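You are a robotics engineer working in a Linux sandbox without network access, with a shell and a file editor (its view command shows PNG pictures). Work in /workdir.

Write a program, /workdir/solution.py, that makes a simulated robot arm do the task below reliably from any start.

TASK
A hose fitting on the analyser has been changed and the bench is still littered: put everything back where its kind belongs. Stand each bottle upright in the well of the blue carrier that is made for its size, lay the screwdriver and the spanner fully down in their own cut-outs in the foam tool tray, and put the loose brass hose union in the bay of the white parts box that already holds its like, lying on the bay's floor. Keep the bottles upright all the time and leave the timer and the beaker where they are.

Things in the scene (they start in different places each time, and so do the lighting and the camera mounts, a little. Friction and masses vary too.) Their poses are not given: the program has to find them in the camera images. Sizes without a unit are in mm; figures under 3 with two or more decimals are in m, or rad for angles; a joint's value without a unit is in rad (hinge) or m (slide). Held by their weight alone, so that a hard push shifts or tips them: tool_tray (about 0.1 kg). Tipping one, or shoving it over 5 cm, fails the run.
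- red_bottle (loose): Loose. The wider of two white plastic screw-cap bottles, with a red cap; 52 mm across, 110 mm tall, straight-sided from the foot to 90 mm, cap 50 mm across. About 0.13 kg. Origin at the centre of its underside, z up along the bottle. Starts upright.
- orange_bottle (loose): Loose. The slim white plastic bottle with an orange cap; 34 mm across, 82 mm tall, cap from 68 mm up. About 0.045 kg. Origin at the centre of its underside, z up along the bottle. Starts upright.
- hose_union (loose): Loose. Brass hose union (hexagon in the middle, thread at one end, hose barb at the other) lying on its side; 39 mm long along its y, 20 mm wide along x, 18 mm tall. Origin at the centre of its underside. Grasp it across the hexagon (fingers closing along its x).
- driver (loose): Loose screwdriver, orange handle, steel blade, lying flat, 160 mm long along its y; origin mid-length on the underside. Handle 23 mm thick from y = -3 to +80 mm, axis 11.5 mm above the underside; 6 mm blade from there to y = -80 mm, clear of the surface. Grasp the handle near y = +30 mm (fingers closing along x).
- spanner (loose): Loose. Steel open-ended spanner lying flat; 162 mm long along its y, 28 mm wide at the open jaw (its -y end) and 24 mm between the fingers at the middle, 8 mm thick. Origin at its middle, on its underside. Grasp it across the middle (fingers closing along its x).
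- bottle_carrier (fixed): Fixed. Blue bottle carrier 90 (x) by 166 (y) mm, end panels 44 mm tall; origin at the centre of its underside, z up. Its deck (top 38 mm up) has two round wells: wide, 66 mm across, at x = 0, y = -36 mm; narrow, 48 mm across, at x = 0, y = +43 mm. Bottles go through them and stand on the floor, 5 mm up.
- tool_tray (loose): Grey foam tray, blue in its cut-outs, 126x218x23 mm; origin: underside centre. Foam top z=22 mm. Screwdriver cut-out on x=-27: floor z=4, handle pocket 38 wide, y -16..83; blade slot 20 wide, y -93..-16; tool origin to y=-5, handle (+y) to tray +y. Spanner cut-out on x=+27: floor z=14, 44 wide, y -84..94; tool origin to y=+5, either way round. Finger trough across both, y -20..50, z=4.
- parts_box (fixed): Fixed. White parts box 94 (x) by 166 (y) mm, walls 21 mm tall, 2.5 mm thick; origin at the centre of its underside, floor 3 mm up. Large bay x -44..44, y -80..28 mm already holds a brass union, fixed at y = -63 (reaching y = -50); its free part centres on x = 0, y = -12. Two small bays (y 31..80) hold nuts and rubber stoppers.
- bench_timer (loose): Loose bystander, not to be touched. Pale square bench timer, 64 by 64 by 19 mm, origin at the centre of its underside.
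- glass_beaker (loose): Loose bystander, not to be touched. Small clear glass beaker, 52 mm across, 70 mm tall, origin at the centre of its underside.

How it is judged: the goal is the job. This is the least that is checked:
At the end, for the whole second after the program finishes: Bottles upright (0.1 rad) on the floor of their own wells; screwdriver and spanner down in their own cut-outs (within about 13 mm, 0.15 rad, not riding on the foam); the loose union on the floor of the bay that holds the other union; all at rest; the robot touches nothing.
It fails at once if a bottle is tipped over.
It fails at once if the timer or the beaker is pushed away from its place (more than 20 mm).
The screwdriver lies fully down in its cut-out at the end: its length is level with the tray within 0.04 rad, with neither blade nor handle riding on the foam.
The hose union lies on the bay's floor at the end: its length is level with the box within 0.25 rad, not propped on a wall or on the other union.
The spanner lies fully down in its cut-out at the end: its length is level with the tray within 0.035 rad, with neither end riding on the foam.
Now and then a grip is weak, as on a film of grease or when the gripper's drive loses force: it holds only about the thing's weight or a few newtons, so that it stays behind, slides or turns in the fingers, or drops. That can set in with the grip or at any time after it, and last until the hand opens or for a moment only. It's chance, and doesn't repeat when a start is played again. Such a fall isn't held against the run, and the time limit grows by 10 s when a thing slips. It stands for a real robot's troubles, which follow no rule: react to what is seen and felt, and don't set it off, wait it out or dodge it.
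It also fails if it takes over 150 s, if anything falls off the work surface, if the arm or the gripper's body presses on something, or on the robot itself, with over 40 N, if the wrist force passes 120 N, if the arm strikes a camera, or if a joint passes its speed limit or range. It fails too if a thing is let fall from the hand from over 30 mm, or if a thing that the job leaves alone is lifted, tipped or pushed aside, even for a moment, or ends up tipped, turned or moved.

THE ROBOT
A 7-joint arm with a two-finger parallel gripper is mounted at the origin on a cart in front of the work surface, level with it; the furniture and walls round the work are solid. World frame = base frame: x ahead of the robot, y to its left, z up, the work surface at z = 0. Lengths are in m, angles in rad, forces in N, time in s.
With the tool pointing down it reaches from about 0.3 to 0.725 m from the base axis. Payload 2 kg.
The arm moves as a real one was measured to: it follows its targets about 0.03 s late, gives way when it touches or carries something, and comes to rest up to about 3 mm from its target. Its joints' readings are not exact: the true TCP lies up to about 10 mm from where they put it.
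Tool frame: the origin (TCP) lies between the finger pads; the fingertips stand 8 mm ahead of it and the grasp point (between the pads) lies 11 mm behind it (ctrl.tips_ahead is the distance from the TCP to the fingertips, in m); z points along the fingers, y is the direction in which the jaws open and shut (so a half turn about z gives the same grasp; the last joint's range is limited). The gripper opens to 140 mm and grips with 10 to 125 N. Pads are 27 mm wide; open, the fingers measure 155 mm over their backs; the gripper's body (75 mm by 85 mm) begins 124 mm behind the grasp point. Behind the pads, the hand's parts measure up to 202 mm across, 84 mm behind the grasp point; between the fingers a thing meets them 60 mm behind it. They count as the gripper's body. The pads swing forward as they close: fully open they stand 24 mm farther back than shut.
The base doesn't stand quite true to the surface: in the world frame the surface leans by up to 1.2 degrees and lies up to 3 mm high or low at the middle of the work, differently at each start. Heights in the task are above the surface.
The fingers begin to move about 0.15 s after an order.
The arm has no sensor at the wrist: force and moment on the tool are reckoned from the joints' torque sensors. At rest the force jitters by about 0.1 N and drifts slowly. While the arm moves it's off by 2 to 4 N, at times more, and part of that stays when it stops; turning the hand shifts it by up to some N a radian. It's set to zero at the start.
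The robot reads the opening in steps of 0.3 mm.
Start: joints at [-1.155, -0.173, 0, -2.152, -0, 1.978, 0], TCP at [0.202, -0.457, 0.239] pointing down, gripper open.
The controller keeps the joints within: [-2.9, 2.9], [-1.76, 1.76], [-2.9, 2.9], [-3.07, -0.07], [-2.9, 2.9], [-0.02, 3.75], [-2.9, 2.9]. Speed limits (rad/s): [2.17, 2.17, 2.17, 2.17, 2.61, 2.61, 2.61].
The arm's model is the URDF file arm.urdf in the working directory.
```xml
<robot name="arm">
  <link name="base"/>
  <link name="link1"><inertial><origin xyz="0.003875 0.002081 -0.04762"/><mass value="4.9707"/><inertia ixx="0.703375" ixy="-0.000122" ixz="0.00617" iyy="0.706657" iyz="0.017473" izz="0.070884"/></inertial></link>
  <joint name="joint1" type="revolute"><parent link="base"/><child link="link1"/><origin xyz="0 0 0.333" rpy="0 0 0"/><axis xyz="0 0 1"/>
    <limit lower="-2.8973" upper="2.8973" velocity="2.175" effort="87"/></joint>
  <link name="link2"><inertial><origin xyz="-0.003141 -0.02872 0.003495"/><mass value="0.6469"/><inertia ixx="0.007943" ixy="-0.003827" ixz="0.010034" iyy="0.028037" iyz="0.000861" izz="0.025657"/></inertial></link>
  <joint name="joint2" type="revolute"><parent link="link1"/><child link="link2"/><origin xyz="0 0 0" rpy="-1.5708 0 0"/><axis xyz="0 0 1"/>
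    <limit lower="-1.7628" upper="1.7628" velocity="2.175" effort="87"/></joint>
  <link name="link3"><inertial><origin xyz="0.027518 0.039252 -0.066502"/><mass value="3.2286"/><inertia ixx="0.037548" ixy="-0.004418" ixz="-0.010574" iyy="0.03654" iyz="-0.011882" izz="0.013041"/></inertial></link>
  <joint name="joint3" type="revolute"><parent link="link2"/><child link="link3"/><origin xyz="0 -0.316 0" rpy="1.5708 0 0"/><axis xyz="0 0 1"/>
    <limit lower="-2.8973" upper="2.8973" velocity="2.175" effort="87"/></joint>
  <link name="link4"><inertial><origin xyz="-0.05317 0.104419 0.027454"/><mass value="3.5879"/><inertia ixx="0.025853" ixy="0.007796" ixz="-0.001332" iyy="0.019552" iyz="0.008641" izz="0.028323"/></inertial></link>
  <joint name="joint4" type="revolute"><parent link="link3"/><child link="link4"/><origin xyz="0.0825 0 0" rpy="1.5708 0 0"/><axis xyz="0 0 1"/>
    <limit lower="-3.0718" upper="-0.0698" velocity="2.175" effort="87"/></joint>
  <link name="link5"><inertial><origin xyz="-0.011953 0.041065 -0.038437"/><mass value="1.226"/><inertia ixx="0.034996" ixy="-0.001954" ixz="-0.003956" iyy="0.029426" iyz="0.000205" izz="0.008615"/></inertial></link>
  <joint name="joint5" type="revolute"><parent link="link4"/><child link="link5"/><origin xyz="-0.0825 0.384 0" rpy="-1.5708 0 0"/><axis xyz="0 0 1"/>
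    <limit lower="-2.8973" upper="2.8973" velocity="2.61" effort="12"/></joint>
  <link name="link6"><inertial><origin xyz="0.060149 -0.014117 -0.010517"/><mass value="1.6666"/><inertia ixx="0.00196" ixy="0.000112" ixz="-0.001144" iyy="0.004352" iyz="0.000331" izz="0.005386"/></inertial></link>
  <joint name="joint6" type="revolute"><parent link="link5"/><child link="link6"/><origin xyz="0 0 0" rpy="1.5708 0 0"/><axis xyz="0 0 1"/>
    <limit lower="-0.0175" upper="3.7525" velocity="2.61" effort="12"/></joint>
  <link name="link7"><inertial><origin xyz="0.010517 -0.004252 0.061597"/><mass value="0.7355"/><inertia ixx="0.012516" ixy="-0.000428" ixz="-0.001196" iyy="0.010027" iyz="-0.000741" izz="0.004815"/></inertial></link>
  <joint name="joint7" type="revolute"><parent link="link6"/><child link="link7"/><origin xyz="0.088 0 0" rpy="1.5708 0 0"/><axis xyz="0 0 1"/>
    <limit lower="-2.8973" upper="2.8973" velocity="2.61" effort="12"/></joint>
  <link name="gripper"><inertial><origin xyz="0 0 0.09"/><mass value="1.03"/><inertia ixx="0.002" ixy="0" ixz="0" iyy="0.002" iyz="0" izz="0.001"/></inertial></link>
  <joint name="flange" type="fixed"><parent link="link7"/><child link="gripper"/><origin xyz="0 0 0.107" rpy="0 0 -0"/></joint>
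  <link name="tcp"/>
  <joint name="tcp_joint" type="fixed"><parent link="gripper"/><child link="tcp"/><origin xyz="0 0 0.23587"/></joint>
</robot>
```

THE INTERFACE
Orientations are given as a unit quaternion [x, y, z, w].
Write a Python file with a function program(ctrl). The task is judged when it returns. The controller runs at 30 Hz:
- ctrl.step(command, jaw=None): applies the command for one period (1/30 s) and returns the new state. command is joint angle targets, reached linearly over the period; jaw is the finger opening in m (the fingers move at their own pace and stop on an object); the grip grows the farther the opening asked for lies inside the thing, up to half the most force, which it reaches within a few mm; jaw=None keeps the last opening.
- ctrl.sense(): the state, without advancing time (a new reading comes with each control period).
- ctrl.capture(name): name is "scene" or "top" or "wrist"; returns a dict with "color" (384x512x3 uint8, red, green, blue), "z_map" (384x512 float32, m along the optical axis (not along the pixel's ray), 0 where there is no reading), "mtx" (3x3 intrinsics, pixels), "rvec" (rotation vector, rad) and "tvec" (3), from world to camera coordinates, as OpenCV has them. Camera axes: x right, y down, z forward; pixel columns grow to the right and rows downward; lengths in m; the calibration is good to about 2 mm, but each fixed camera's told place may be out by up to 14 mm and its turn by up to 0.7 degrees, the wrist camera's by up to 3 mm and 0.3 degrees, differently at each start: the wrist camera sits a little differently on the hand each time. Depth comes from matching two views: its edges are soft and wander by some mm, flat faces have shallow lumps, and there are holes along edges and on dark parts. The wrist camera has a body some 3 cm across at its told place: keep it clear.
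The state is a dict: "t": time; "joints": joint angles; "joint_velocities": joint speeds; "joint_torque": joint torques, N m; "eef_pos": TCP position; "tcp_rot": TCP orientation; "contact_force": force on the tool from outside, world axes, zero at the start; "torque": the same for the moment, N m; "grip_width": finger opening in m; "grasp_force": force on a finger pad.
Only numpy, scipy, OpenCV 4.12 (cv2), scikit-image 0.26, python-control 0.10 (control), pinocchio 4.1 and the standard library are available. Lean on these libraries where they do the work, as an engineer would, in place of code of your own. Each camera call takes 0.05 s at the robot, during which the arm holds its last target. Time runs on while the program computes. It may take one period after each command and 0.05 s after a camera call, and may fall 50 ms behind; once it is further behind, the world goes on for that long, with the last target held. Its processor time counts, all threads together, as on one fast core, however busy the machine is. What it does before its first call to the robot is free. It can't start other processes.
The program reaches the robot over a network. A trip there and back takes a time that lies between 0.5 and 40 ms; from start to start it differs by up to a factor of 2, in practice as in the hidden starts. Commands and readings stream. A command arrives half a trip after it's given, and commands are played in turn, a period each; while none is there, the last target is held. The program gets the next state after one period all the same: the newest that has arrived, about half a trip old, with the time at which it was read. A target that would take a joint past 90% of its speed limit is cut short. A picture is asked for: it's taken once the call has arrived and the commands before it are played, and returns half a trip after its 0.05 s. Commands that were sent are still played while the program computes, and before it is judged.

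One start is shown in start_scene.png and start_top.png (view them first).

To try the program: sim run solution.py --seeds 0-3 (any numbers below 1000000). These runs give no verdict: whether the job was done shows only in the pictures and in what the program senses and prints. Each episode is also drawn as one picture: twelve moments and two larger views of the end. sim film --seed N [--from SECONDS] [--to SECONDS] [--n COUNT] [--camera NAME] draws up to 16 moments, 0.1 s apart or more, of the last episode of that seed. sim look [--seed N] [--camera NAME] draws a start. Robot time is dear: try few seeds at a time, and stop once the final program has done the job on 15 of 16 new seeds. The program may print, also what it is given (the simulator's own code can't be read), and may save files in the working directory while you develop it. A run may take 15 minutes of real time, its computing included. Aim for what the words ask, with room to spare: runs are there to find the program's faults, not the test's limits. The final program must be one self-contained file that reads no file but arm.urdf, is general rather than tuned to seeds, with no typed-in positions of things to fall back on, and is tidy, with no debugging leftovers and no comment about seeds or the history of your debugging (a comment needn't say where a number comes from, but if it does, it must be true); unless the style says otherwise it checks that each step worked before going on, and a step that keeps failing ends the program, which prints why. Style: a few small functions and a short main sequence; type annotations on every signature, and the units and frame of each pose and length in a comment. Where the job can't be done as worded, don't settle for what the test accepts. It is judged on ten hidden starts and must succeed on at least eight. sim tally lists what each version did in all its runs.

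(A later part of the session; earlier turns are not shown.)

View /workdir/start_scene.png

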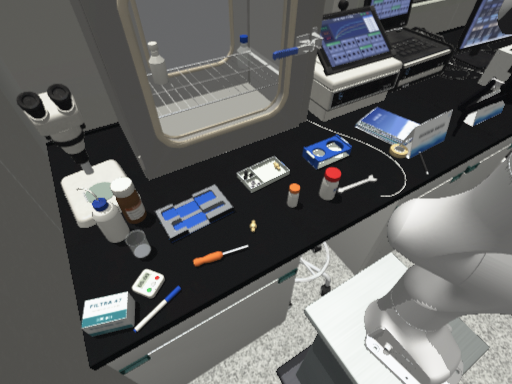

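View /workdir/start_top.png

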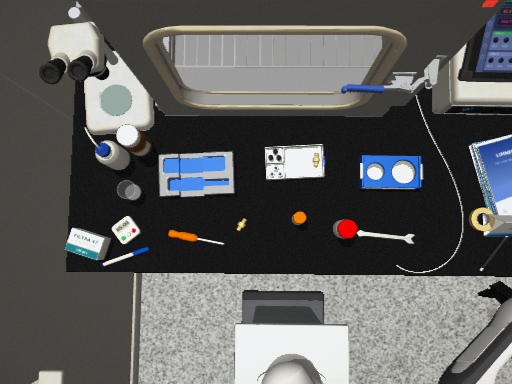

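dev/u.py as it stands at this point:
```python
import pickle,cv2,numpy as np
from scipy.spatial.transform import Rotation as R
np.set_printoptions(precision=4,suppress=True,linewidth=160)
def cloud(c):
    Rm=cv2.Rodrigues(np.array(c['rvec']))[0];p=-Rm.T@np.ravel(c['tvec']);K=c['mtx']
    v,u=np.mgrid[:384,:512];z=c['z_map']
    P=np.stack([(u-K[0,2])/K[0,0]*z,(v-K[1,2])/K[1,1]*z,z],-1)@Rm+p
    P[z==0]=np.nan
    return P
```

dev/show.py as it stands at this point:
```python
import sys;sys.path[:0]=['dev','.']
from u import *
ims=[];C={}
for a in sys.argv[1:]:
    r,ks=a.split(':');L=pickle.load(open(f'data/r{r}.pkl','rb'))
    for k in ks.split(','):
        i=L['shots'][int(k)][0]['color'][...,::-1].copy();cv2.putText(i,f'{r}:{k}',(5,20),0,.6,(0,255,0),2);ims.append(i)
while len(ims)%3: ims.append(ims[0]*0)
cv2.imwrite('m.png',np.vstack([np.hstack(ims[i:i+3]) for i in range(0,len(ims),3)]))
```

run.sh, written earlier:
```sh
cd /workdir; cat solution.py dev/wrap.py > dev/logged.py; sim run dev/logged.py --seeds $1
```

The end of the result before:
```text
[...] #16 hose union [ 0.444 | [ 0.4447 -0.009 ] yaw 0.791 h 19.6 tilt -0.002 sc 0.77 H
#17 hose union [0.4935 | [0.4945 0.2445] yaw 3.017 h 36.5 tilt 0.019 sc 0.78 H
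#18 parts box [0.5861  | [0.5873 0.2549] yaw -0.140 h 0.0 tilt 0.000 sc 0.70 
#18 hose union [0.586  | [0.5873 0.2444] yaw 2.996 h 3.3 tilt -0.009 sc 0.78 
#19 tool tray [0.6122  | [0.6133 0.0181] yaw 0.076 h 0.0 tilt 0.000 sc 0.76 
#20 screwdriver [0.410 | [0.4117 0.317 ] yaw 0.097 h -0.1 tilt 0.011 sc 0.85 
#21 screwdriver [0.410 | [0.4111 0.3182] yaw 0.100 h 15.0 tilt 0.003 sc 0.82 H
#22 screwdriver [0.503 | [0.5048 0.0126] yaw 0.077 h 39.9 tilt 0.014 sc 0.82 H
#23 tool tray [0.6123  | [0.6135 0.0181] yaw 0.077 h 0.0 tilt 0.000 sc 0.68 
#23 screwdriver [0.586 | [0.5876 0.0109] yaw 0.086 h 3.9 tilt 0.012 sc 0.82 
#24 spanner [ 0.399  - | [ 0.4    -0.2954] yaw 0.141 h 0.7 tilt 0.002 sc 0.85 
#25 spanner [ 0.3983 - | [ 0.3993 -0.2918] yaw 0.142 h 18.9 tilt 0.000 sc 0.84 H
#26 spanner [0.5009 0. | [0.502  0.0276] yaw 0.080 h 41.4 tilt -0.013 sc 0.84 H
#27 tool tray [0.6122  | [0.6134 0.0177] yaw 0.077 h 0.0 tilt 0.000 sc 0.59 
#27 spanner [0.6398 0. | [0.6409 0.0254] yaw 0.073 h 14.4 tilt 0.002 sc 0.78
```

```bash
cd /workdir; bash dev/run.sh 1-6 | grep -v "is in the\|drawn"; for i in 3 4 5 6 7 8; do echo == $i; grep "off\|HELD\|Trouble\|Stopped" data/r$i.txt | cut -c1-30,48-; done
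```

```text
seed 1: ran (85.53 s, 6.09 s of it while the program computed)
  peaks (forces smoothed over 0.04 s; joint_speed as a share of its limit): {'wrist_N': 10.0, 'joint_speed': 0.57}
  printed:
    log 4
seed 2: ran (87.09 s, 5.92 s of it while the program computed)
  peaks (forces smoothed over 0.04 s; joint_speed as a share of its limit): {'wrist_N': 9.13, 'joint_speed': 0.47}
  printed:
    log 6
seed 3: ran (85.52 s, 5.94 s of it while the program computed)
  peaks (forces smoothed over 0.04 s; joint_speed as a share of its limit): {'wrist_N': 10.01, 'joint_speed': 0.57}
  printed:
    log 3
seed 4: ran (89.84 s, 6.14 s of it while the program computed)
  peaks (forces smoothed over 0.04 s; joint_speed as a share of its limit): {'wrist_N': 8.52, 'joint_speed': 0.49}
  printed:
    74.1 Trouble: the spanner slipped out of the fingers.
    log 5
seed 5: ran (83.55 s, 5.9 s of it while the program computed)
  peaks (forces smoothed over 0.04 s; joint_speed as a share of its limit): {'wrist_N': 8.8, 'joint_speed': 0.57}
  printed:
    log 7
seed 6: ran (89.91 s, 5.68 s of it while the program computed)
  peaks (forces smoothed over 0.04 s; joint_speed as a share of its limit): {'wrist_N': 9.67, 'joint_speed': 0.56}
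  printed:
    30.8 Trouble: the orange bottle was not seen.
    log 8
6 run
== 3
  15.4 #8 orange bottle [ 0.44.00 h 36.7 tilt -0.009 sc 0.85 HELD d [0.2 2.8] hang 48.5
  17.7 #9 orange bottle [0.4910 h 60.6 tilt -0.014 sc 0.86 HELD d [0.1 2.6] hang 48.5
  23.0 #10 orange bottle [0.58 h 4.4 tilt -0.012 sc 0.87 off [-0.7 -0.1] dyaw -0.029
  27.3 #12 red bottle [0.4368 h 33.9 tilt -0.030 sc 0.81 HELD d [0.1 1.1] hang 50.9
  29.7 #13 red bottle [ 0.48270 h 60.0 tilt -0.022 sc 0.84 HELD d [0.1 1.5] hang 50.9
  34.6 #14 red bottle [ 0.58970 h 4.4 tilt -0.024 sc 0.90 off [-1.1  1.2] dyaw -0.029
  43.2 #17 hose union [0.4477 h 20.0 tilt 0.010 sc 0.77 HELD d [-1.3 -0. ] hang 8.1
  46.4 #18 hose union [0.4763 h 38.0 tilt -0.035 sc 0.77 HELD d [-0.1  1.4] hang 8.0
  50.8 #19 hose union [0.5702 h 3.2 tilt -0.029 sc 0.79 off [0.8 1.3] dyaw 0.079
  59.6 #22 screwdriver [ 0.38412 h 19.7 tilt 0.008 sc 0.81 HELD d [-0.5  3.3] hang 8.4
  61.3 #23 screwdriver [ 0.476.10 h 38.5 tilt 0.001 sc 0.81 HELD d [0.2 3. ] hang 8.7
  66.0 #24 screwdriver [ 0.561.09 h 3.8 tilt 0.016 sc 0.83 off [-0.   0.2] dyaw 0.003
  73.0 #26 spanner [0.3892 0.35.5 tilt -0.003 sc 0.84 HELD d [-0.7  1.2] hang 8.4
  79.0 #27 spanner [ 0.4781 -0h 41.6 tilt 0.008 sc 0.84 HELD d [-0.2  0.9] hang 8.4
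  83.7 #28 spanner [ 0.6165 -0h 14.3 tilt 0.000 sc 0.79 off [ 0.1 -1.1] dyaw 0.007
== 4
  15.2 #8 red bottle [ 0.4426  h 15.0 tilt -0.022 sc 0.82 HELD d [0.3 1.7] hang 50.2
  16.7 #9 red bottle [ 0.4904  h 59.0 tilt -0.020 sc 0.79 HELD d [-0.1  1.2] hang 50.1
  21.8 #10 red bottle [ 0.60410 h 5.0 tilt -0.034 sc 0.89 off [1.6 0.9] dyaw -0.138
  25.9 #12 orange bottle [0.4400 h 15.1 tilt 0.019 sc 0.84 HELD d [-0.3  1.2] hang 48.4
  27.6 #13 orange bottle [0.4900 h 59.2 tilt 0.029 sc 0.83 HELD d [-0.2  0.5] hang 48.4
  32.8 #14 orange bottle [0.5900 h 4.9 tilt 0.017 sc 0.88 off [0.6 0.7] dyaw -0.142
  42.4 #17 hose union [ 0.42832 h 14.7 tilt 0.010 sc 0.78 HELD d [-2.   0.3] hang 11.4
  46.7 #18 hose union [0.4873 h 35.4 tilt -0.014 sc 0.78 HELD d [-0.2 -2.4] hang 11.3
  51.2 #19 hose union [0.584 03.3 tilt -0.016 sc 0.77 off [ 3.3 -3.3] dyaw -0.020
  60.0 #22 screwdriver [ 0.38929 h 14.9 tilt 0.013 sc 0.82 HELD d [-1.4  3.5] hang 9.9
  61.6 #23 screwdriver [ 0.472.02 h 37.0 tilt 0.012 sc 0.82 HELD d [-0.3  3.7] hang 9.9
  66.3 #24 screwdriver [ 0.556.03 h 3.9 tilt 0.003 sc 0.83 off [-0.5  1.7] dyaw -0.014
  73.1 #26 spanner [0.3922 0.24.9 tilt -0.004 sc 0.84 HELD d [-1.   2.1] hang 9.7
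  78.9 #27 spanner [ 0.4728 -0h 40.3 tilt 0.019 sc 0.84 HELD d [-0.5  2.1] hang 9.8
  83.7 #28 spanner [ 0.6116 -0h 14.5 tilt -0.000 sc 0.80 off [ 0.3 -0.4] dyaw 0.011
== 5
  14.6 #8 red bottle [0.4419 0 14.8 tilt -0.005 sc 0.84 HELD d [0.2 1.3] hang 50.4
  16.4 #9 red bottle [0.4893 0 58.6 tilt -0.012 sc 0.85 HELD d [0.2 1.5] hang 50.3
  21.3 #10 red bottle [0.591  h 5.3 tilt -0.012 sc 0.89 off [-0.9  0.7] dyaw 0.114
  26.1 #12 orange bottle [ 0.40.00 h 32.2 tilt 0.018 sc 0.86 HELD d [0.4 1.5] hang 47.6
  30.6 #13 orange bottle [0.4900 h 59.4 tilt -0.002 sc 0.82 HELD d [0.5 1.8] hang 47.7
  36.0 #14 orange bottle [0.6000 h 5.0 tilt 0.009 sc 0.88 off [1.7 1.3] dyaw 0.114
  44.3 #17 hose union [ 0.45691 h 15.9 tilt 0.028 sc 0.79 HELD d [-0.9  2.1] hang 13.2
  47.3 #18 hose union [ 0.501 6 h 34.5 tilt -0.027 sc 0.79 HELD d [0.2 2.2] hang 13.3
  51.7 #19 hose union [ 0.595 03 h 3.3 tilt 0.021 sc 0.72 off [0.8 0.9] dyaw -0.026
  59.7 #22 screwdriver [ 0.392.16 h 15.1 tilt 0.010 sc 0.82 HELD d [0.6 2.4] hang 12.8
  62.9 #23 screwdriver [ 0.494.09 h 38.2 tilt -0.000 sc 0.80 HELD d [0.5 2.8] hang 13.3
  67.5 #24 screwdriver [ 0.583.09 h 3.9 tilt 0.013 sc 0.84 off [3.3 0.6] dyaw -0.002
  74.1 #25 Trouble: the spannethe fingers.
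  79.5 #27 spanner [0.4055 0.35.0 tilt -0.004 sc 0.84 HELD d [ 0.1 -0.5] hang 12.8
  83.2 #28 spanner [ 0.4963 -0h 40.6 tilt 0.010 sc 0.82 HELD d [-0.  -1.2] hang 12.9
  88.0 #29 spanner [ 0.6364 -0h 14.5 tilt 0.003 sc 0.79 off [ 2.  -1.3] dyaw 0.008
== 6
  15.2 #8 red bottle [ 0.4455  h 37.0 tilt -0.001 sc 0.81 HELD d [0.1 1.5] hang 50.0
  17.9 #9 red bottle [0.4692 0 59.7 tilt -0.010 sc 0.83 HELD d [0.5 1.5] hang 50.0
  22.7 #10 red bottle [0.5705 h 5.3 tilt -0.004 sc 0.88 off [-0.9  0.9] dyaw 0.114
  27.6 #12 orange bottle [ 0.40.00 h 39.6 tilt 0.004 sc 0.84 HELD d [0.7 1.6] hang 47.1
  31.9 #13 orange bottle [0.4700 h 59.2 tilt -0.008 sc 0.86 HELD d [0.9 1.8] hang 47.2
  37.4 #14 orange bottle [0.5800 h 4.8 tilt 0.021 sc 0.88 off [2.3 0.8] dyaw 0.117
  46.0 #17 hose union [0.4437 h 15.5 tilt 0.019 sc 0.77 HELD d [0.1 1. ] hang 11.8
  50.2 #18 hose union [ 0.48455 h 40.3 tilt -0.018 sc 0.85 HELD d [0.4 1.3] hang 11.6
  55.0 #19 hose union [ 0.57947 h 3.2 tilt -0.010 sc 0.72 off [ 3.5 -0.4] dyaw -0.075
  62.7 #22 spanner [ 0.3805 -0 20.7 tilt 0.000 sc 0.83 HELD d [-0.5  3.4] hang 11.4
  66.1 #23 spanner [0.4966 0.037.9 tilt -0.019 sc 0.83 HELD d [0.5 2.9] hang 11.5
  70.8 #24 spanner [0.6384 0.014.5 tilt 0.003 sc 0.80 off [3.7 1.7] dyaw -0.000
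  77.1 #26 screwdriver [0.391 h 15.0 tilt -0.001 sc 0.83 HELD d [ 0.2 -0.1] hang 12.6
  80.6 #27 screwdriver [0.49274 h 40.2 tilt 0.016 sc 0.82 HELD d [ 0.3 -0.2] hang 12.2
  85.4 #28 screwdriver [0.58074 h 3.9 tilt -0.000 sc 0.83 off [ 1.2 -2.1] dyaw -0.014
== 7
  16.2 #8 orange bottle [ 0.42.00 h 15.2 tilt 0.023 sc 0.83 HELD d [0.1 1.3] hang 47.8
  17.9 #9 orange bottle [ 0.47.00 h 59.8 tilt 0.032 sc 0.84 HELD d [0.1 1.3] hang 47.7
  23.3 #10 orange bottle [ 0.50.00 h 5.0 tilt 0.016 sc 0.87 off [-0.1  0.9] dyaw 0.062
  27.9 #12 red bottle [0.4429 h 37.0 tilt -0.031 sc 0.79 HELD d [-0.   1.3] hang 50.0
  31.1 #13 red bottle [ 0.46270 h 61.8 tilt -0.016 sc 0.76 HELD d [0.3 0.9] hang 50.1
  36.2 #14 red bottle [ 0.56850 h 5.2 tilt -0.029 sc 0.90 off [1.2 0.6] dyaw 0.064
  43.6 #17 hose union [0.4497 h 15.6 tilt 0.021 sc 0.73 HELD d [-2.3  1.5] hang 11.7
  45.8 #18 hose union [ 0.49798 h 38.3 tilt -0.006 sc 0.73 HELD d [0.3 2.6] hang 11.8
  50.3 #19 hose union [ 0.595 6 h 3.2 tilt 0.002 sc 0.78 off [5.2 2. ] dyaw -0.009
  57.5 #22 spanner [0.3803 0.315.7 tilt -0.004 sc 0.84 HELD d [-0.  -0.4] hang 12.2
  59.2 #23 spanner [0.481  0.236.6 tilt -0.003 sc 0.83 HELD d [-0.2 -1. ] hang 12.3
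  63.9 #24 spanner [0.6215 0.214.6 tilt 0.001 sc 0.78 off [2.1 0. ] dyaw 0.016
  71.2 #26 screwdriver [ 0.401.29 h 25.8 tilt 0.008 sc 0.81 HELD d [1.  3.3] hang 12.7
  77.2 #27 screwdriver [0.47814 h 37.3 tilt -0.015 sc 0.80 HELD d [0.5 3.2] hang 13.3
  81.8 #28 screwdriver [0.56714 h 4.1 tilt 0.004 sc 0.84 off [2.1 4.1] dyaw -0.004
== 8
  16.3 #8 red bottle [ 0.4287  h 14.5 tilt -0.019 sc 0.84 HELD d [0.4 1.7] hang 49.7
  18.9 #9 red bottle [ 0.4826  h 58.1 tilt -0.016 sc 0.86 HELD d [0.6 1.6] hang 49.7
  23.8 #10 red bottle [ 0.58950 h 5.3 tilt -0.029 sc 0.88 off [1.7 0.5] dyaw 0.023
  30.8 #12 Trouble: the orangeeen.
  35.2 #14 orange bottle [0.4400 h 32.6 tilt 0.012 sc 0.84 HELD d [0.4 1.5] hang 47.8
  39.2 #15 orange bottle [ 0.40.00 h 59.5 tilt 0.027 sc 0.82 HELD d [0.7 1.8] hang 47.9
  44.5 #16 orange bottle [ 0.50.00 h 5.2 tilt 0.000 sc 0.88 off [-1.1  1.4] dyaw 0.026
  51.6 #19 hose union [ 0.45432 h 14.3 tilt 0.011 sc 0.78 HELD d [-1.2  2. ] hang 10.1
  53.1 #20 hose union [ 0.52512 h 35.0 tilt 0.010 sc 0.77 HELD d [-0.2  2.4] hang 10.2
  57.6 #21 hose union [ 0.61957 h 3.3 tilt -0.015 sc 0.72 off [-0.1  1.5] dyaw -0.040
  64.7 #24 spanner [0.4062 0.214.9 tilt -0.005 sc 0.83 HELD d [0.1 0.4] hang 8.5
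  66.2 #25 spanner [0.4732 0.236.4 tilt -0.003 sc 0.82 HELD d [ 0.2 -0.9] hang 8.6
  70.8 #26 spanner [0.6132 0.214.6 tilt 0.002 sc 0.80 off [1.9 0.2] dyaw 0.010
  78.0 #28 screwdriver [ 0.38406 h 15.7 tilt 0.008 sc 0.82 HELD d [-0.1  4. ] hang 8.7
  83.6 #29 screwdriver [0.47294 h 35.8 tilt -0.014 sc 0.81 HELD d [0.2 3.1] hang 9.3
  88.2 #30 screwdriver [0.559 4 h 4.0 tilt 0.007 sc 0.84 off [2.  3.2] dyaw 0.006
```

```bash
cd /workdir; cat > dev/tr.py <<'E'
import sys;sys.path[:0]=['dev','.']
from u import *
L=pickle.load(open(f'data/r{sys.argv[1]}.pkl','rb'));a,b=map(float,sys.argv[2:4]);n=int(sys.argv[4]) if len(sys.argv)>4 else 2
for i,(q,j,s) in enumerate(L['steps']):
  if a<s['t']<b and i%n==0: print('%.2f'%s['t'],s['eef_pos'],np.round(s['contact_force'],1),'jaw %.0f w %.1f F %.1f'%(j*1e3,s['grip_width']*1e3,s['grasp_force']))
E
grep -B4 -A5 Trouble data/r5.txt data/r8.txt; python3 dev/tr.py 5 72.3 74.2; python3 dev/tr.py 8 27 31;  python3 dev/show.py 8:11,12,13 5:25,26,29
python3 - <<'E'
import pickle,numpy as np
for r in range(9):
  L=pickle.load(open(f'data/r{r}.pkl','rb'));S=L['steps']
  low=[(round(s['t'],2),round(s['grasp_force'])) for i,(q,j,s) in enumerate(S) if j==0 and S[i-20][1]==0 and s['grasp_force']<55]
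  print(r,low[:12],len(low))
E
```

View /workdir/m.png

```text
data/r5.txt-  69.8 #25 spanner [0.3916 0.3161] yaw 0.06 h 0.6 tilt -0.002 sc 0.84
data/r5.txt-  72.2 #25 touch -0.8
data/r5.txt-  72.8 #25 grasp w 19.6 hang 12.4 F 64
data/r5.txt-  73.6 #25 touch 6.3
data/r5.txt:  74.1 #25 Trouble: the spanner slipped out of the fingers.
data/r5.txt-  75.9 #26 spanner [0.4058 0.315 ] yaw 0.02 h 0.7 tilt 0.001 sc 0.84
data/r5.txt-  78.4 #26 touch -1.0
data/r5.txt-  79.0 #26 grasp w 19.6 hang 12.2 F 64
data/r5.txt-  79.5 #27 spanner [0.4055 0.3139] yaw 0.02 h 15.0 tilt -0.004 sc 0.84 HELD d [ 0.1 -0.5] hang 12.8
data/r5.txt-  83.2 #28 spanner [ 0.4963 -0.0061] yaw -0.09 h 40.6 tilt 0.010 sc 0.82 HELD d [-0.  -1.2] hang 12.9
--
data/r8.txt-  23.8 #10 The red bottle is in the bottle carrier.
data/r8.txt-  26.1 #11 orange bottle [0.4466 0.1371] yaw 0.00 h 0.0 tilt 0.004 sc 0.88
data/r8.txt-  28.1 #11 grasp w 30.7 hang 48.3 F 61
data/r8.txt-  30.4 #12 touch None
data/r8.txt:  30.8 #12 Trouble: the orange bottle was not seen.
data/r8.txt-  32.5 #13 orange bottle [0.4464 0.132 ] yaw 0.00 h 0.0 tilt 0.005 sc 0.88
data/r8.txt-  34.5 #13 grasp w 30.7 hang 48.2 F 61
data/r8.txt-  35.2 #14 orange bottle [0.4461 0.1332] yaw 0.00 h 32.6 tilt 0.012 sc 0.84 HELD d [0.4 1.5] hang 47.8
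data/r8.txt-  39.2 #15 orange bottle [ 0.4916 -0.2432] yaw 0.00 h 59.5 tilt 0.027 sc 0.82 HELD d [0.7 1.8] hang 47.9
data/r8.txt-  42.2 #15 touch 0.3
72.35 [0.392  0.3161 0.0147] [0.4 1.3 0.3] jaw 44 w 44.0 F 0.0
72.42 [0.3926 0.3166 0.0159] [0.2 0.8 0.8] jaw 44 w 44.0 F 0.0
72.48 [0.3929 0.3169 0.0174] [1.5 1.6 0.9] jaw 0 w 44.0 F 0.0
72.55 [0.3926 0.3166 0.018 ] [1.  2.2 0.9] jaw 0 w 44.0 F 0.0
72.62 [0.3925 0.3165 0.0179] [1.4 2.5 0.6] jaw 0 w 34.1 F 0.0
72.68 [0.3927 0.3167 0.0185] [2.8 2.7 1.9] jaw 0 w 19.6 F 64.3
72.75 [0.3929 0.3168 0.019 ] [1.7 1.4 0.8] jaw 0 w 19.6 F 64.1
72.82 [0.3924 0.3164 0.0184] [1.2 1.3 2.9] jaw 0 w 19.6 F 64.3
72.88 [0.3924 0.3165 0.0184] [1.  1.  1.7] jaw 0 w 19.6 F 64.0
72.95 [0.3926 0.3166 0.0189] [ 1.3  0.9 -0.4] jaw 0 w 22.7 F 21.0
73.02 [0.3929 0.3169 0.0221] [ 1.9  1.  -0.9] jaw 0 w 23.9 F 2.5
73.08 [0.3933 0.3172 0.0287] [ 1.6  2.4 -0.1] jaw 0 w 8.8 F 0.0
73.15 [0.3931 0.3171 0.0347] [0.9 2.1 2.8] jaw 0 w 0.0 F 0.0
73.22 [0.3926 0.3166 0.0359] [2.2 1.7 0.6] jaw 0 w 0.0 F 0.0
73.28 [0.3914 0.3156 0.0329] [0.1 1.6 0.5] jaw 0 w 0.0 F 0.0
73.35 [0.3911 0.3154 0.0288] [0.8 1.9 0.2] jaw 0 w 0.0 F 0.0
73.42 [0.3918 0.316  0.0256] [1.1 2.8 0.2] jaw 0 w 0.0 F 0.0
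73.48 [0.3922 0.3164 0.0243] [1.1 1.8 1.4] jaw 0 w 0.0 F 0.2
73.55 [0.3924 0.3167 0.0241] [ 0.1 -0.4 11.6] jaw 0 w 0.0 F 7.1
73.62 [0.3926 0.3169 0.0242] [1.3 2.1 1. ] jaw 36 w 0.0 F 0.4
73.68 [0.3926 0.3169 0.0242] [1.2 1.5 1.1] jaw 36 w 0.0 F 0.4
73.75 [0.3926 0.3169 0.0242] [-0.7  1.5  4.6] jaw 36 w 2.3 F 2.2
73.82 [0.3925 0.3171 0.0244] [-0.   1.3  1.8] jaw 36 w 18.2 F 0.6
73.88 [0.3924 0.317  0.0242] [0.8 1.2 0.9] jaw 36 w 34.1 F 0.0
73.95 [0.3922 0.3169 0.0241] [0.5 1.5 0.6] jaw 36 w 35.5 F 0.0
74.02 [0.3922 0.3169 0.0241] [0.6 1.8 0.7] jaw 36 w 35.5 F 0.0
74.08 [0.3922 0.3169 0.0241] [0.9 1.7 0.7] jaw 36 w 35.5 F 0.0
74.15 [0.3922 0.3169 0.0241] [0.6 1.8 0.4] jaw 36 w 35.5 F 0.0
27.01 [0.446  0.1378 0.1289] [ 0.6 -1.7 -0.1] jaw 60 w 59.9 F 0.0
27.07 [0.4463 0.1371 0.129 ] [-0.  -2.7  0.6] jaw 60 w 59.9 F 0.0
27.14 [0.4459 0.1368 0.1279] [ 1.1 -1.7  1.8] jaw 60 w 59.9 F 0.0
27.21 [0.4454 0.1366 0.1233] [-0.  -1.3  3.4] jaw 60 w 59.9 F 0.0
27.27 [0.4449 0.1365 0.1138] [ 1.5 -0.4  1.2] jaw 60 w 59.9 F 0.0
27.34 [0.4446 0.1364 0.1003] [ 0.8 -1.2  1.7] jaw 60 w 59.9 F 0.0
27.41 [0.4446 0.1364 0.0857] [ 0.5 -0.9 -0.5] jaw 60 w 59.9 F 0.0
27.48 [0.4449 0.1365 0.0728] [ 0.6 -0.9 -1.2] jaw 60 w 59.9 F 0.0
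27.54 [0.4454 0.1366 0.0631] [ 0.1  0.3 -0.5] jaw 60 w 59.9 F 0.0
27.61 [0.4458 0.1367 0.0572] [ 1.9 -1.1  0.4] jaw 60 w 59.9 F 0.0
27.68 [0.4462 0.1368 0.0552] [ 0.7 -1.8 -1.2] jaw 60 w 59.9 F 0.0
27.74 [0.4465 0.1369 0.0556] [-0.3 -0.9 -0.1] jaw 0 w 59.9 F 0.0
27.81 [0.4469 0.1371 0.0563] [-0.7 -1.   0.4] jaw 0 w 59.9 F 0.0
27.88 [0.447  0.1371 0.0565] [-0.6 -1.1 -0.2] jaw 0 w 57.7 F 0.0
27.94 [0.447  0.1371 0.0565] [-0.8 -1.1 -0. ] jaw 0 w 41.7 F 0.0
28.01 [0.4473 0.1372 0.057 ] [ 1.3 -0.6  0.1] jaw 0 w 30.7 F 61.1
28.07 [0.4473 0.1372 0.0573] [-0.1 -1.5 -0.4] jaw 0 w 30.7 F 61.1
28.14 [0.4467 0.137  0.0568] [-0.1 -2.   1.3] jaw 0 w 30.7 F 61.3
28.21 [0.4468 0.137  0.057 ] [ 0.2 -1.5 -0.2] jaw 0 w 30.7 F 61.6
28.27 [0.4471 0.1371 0.0583] [-0.2 -0.5 -2.4] jaw 0 w 32.4 F 18.9
28.34 [0.4475 0.1373 0.0635] [ 1.8 -0.4 -2.7] jaw 0 w 33.2 F 3.3
28.41 [0.4482 0.1375 0.0731] [ 0.7 -0.6 -2.4] jaw 0 w 33.2 F 1.1
28.48 [0.4482 0.1375 0.0841] [ 1.7 -1.5 -0.3] jaw 0 w 32.9 F 1.0
28.54 [0.4475 0.1373 0.0918] [ 0.9 -2.2  2.1] jaw 0 w 32.7 F 2.1
28.61 [0.4467 0.137  0.0939] [ 0.8 -2.2  2. ] jaw 0 w 32.1 F 2.6
28.68 [0.4459 0.1368 0.0922] [ 1.  -1.7 -0.6] jaw 0 w 32.1 F 4.6
28.74 [0.446  0.1368 0.0905] [ 0.4 -2.2 -1. ] jaw 0 w 32.7 F 2.9
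28.81 [0.4464 0.1369 0.0901] [ 1.2 -2.  -0.1] jaw 0 w 32.7 F 2.7
28.98 [0.4464 0.1369 0.0901] [ 0.7 -2.2  0.1] jaw 0 w 32.7 F 2.6
29.04 [0.4464 0.1369 0.0901] [ 0.6 -2.3  0.3] jaw 0 w 32.7 F 2.6
29.11 [0.4462 0.1369 0.0897] [ 0.9 -2.6  1.1] jaw 0 w 32.7 F 2.7
29.18 [0.4462 0.1369 0.0881] [ 0.8 -2.2  1. ] jaw 0 w 32.7 F 2.7
29.24 [0.4461 0.1368 0.0854] [ 1.2 -2.3 -0.1] jaw 0 w 32.9 F 2.6
29.31 [0.4462 0.1369 0.0826] [-0.5 -0.5  0.3] jaw 0 w 32.9 F 2.5
29.38 [0.4465 0.1369 0.0804] [ 0.7 -0.8  1.1] jaw 0 w 32.9 F 2.4
29.44 [0.4466 0.137  0.0786] [ 0.7 -0.7  0.6] jaw 0 w 32.9 F 2.4
29.51 [0.4465 0.137  0.077 ] [ 1.  -1.2  0.7] jaw 0 w 32.9 F 2.5
29.57 [0.4465 0.1369 0.0751] [ 2.6 -0.1 -0.3] jaw 0 w 32.9 F 2.5
29.64 [0.4464 0.1369 0.0731] [ 1.6 -0.9 -0.5] jaw 0 w 32.9 F 2.6
29.71 [0.4465 0.1369 0.0709] [ 2.1 -2.6  1.3] jaw 0 w 32.9 F 2.7
29.77 [0.4466 0.137  0.0688] [ 0.7 -1.3  2. ] jaw 0 w 32.9 F 2.7
29.84 [0.4467 0.137  0.0669] [ 0.6 -1.4  1.8] jaw 0 w 32.9 F 2.7
29.91 [0.4468 0.137  0.065 ] [-0.4 -0.2  1.8] jaw 0 w 32.9 F 3.1
29.98 [0.4467 0.137  0.0631] [-0.6  0.3  2.1] jaw 0 w 32.9 F 2.6
30.04 [0.4464 0.1369 0.061 ] [0.9 0.2 1. ] jaw 0 w 33.2 F 2.6
30.11 [0.4464 0.1369 0.0589] [ 0.4 -0.2  0.6] jaw 0 w 33.2 F 2.6
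30.18 [0.4464 0.137  0.0568] [ 0.6 -1.1  1.2] jaw 0 w 33.2 F 2.6
30.24 [0.4464 0.137  0.0549] [ 0.4 -1.3  0.5] jaw 0 w 33.2 F 2.6
30.31 [0.4464 0.137  0.0529] [ 0.4 -2.5 -0.7] jaw 0 w 33.2 F 2.6
30.38 [0.4464 0.1371 0.0509] [ 0.2 -3.3  0.8] jaw 0 w 33.2 F 2.6
30.44 [0.4465 0.1371 0.049 ] [0.4 0.3 0. ] jaw 47 w 33.2 F 2.6
30.51 [0.4466 0.1371 0.048 ] [ 0.8 -0.3  0.6] jaw 47 w 33.2 F 2.6
30.57 [0.4467 0.1371 0.048 ] [ 0.7 -0.4  0.9] jaw 47 w 35.5 F 0.0
30.64 [0.4468 0.1372 0.048 ] [ 0.7 -0.6  0.8] jaw 47 w 46.3 F 0.0
30.71 [0.4468 0.1372 0.048 ] [ 0.8 -0.3  0.8] jaw 47 w 46.6 F 0.0
30.77 [0.4468 0.1372 0.048 ] [ 0.7 -0.6  0.9] jaw 47 w 46.6 F 0.0
30.84 [0.4468 0.1372 0.048 ] [ 0.8 -0.4  0.7] jaw 47 w 46.6 F 0.0
30.91 [0.4469 0.1372 0.0481] [ 0.5 -0.3  0.7] jaw 47 w 46.6 F 0.0
30.98 [0.4477 0.1375 0.0495] [ 0.2  0.2 -1.1] jaw 47 w 46.6 F 0.0
0 [] 0
1 [] 0
2 [] 0
3 [] 0
4 [] 0
5 [(63.36, 29), (63.39, 11), (63.42, 5), (73.12, 0), (73.15, 0), (73.18, 0), (73.22, 0), (73.25, 0), (73.28, 0), (73.32, 0), (73.35, 0), (73.38, 0)] 18
6 [(27.16, 10), (27.19, 10), (27.23, 10), (27.26, 10), (27.29, 10), (27.32, 10), (27.36, 10), (27.39, 10), (27.43, 10), (27.46, 10), (27.49, 10), (27.52, 10)] 376
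7 [] 0
8 [(28.41, 1), (28.44, 1), (28.48, 1), (28.51, 1), (28.54, 2), (28.57, 2), (28.61, 3), (28.64, 3), (28.68, 5), (28.71, 6), (28.74, 3), (28.77, 3)] 58
```

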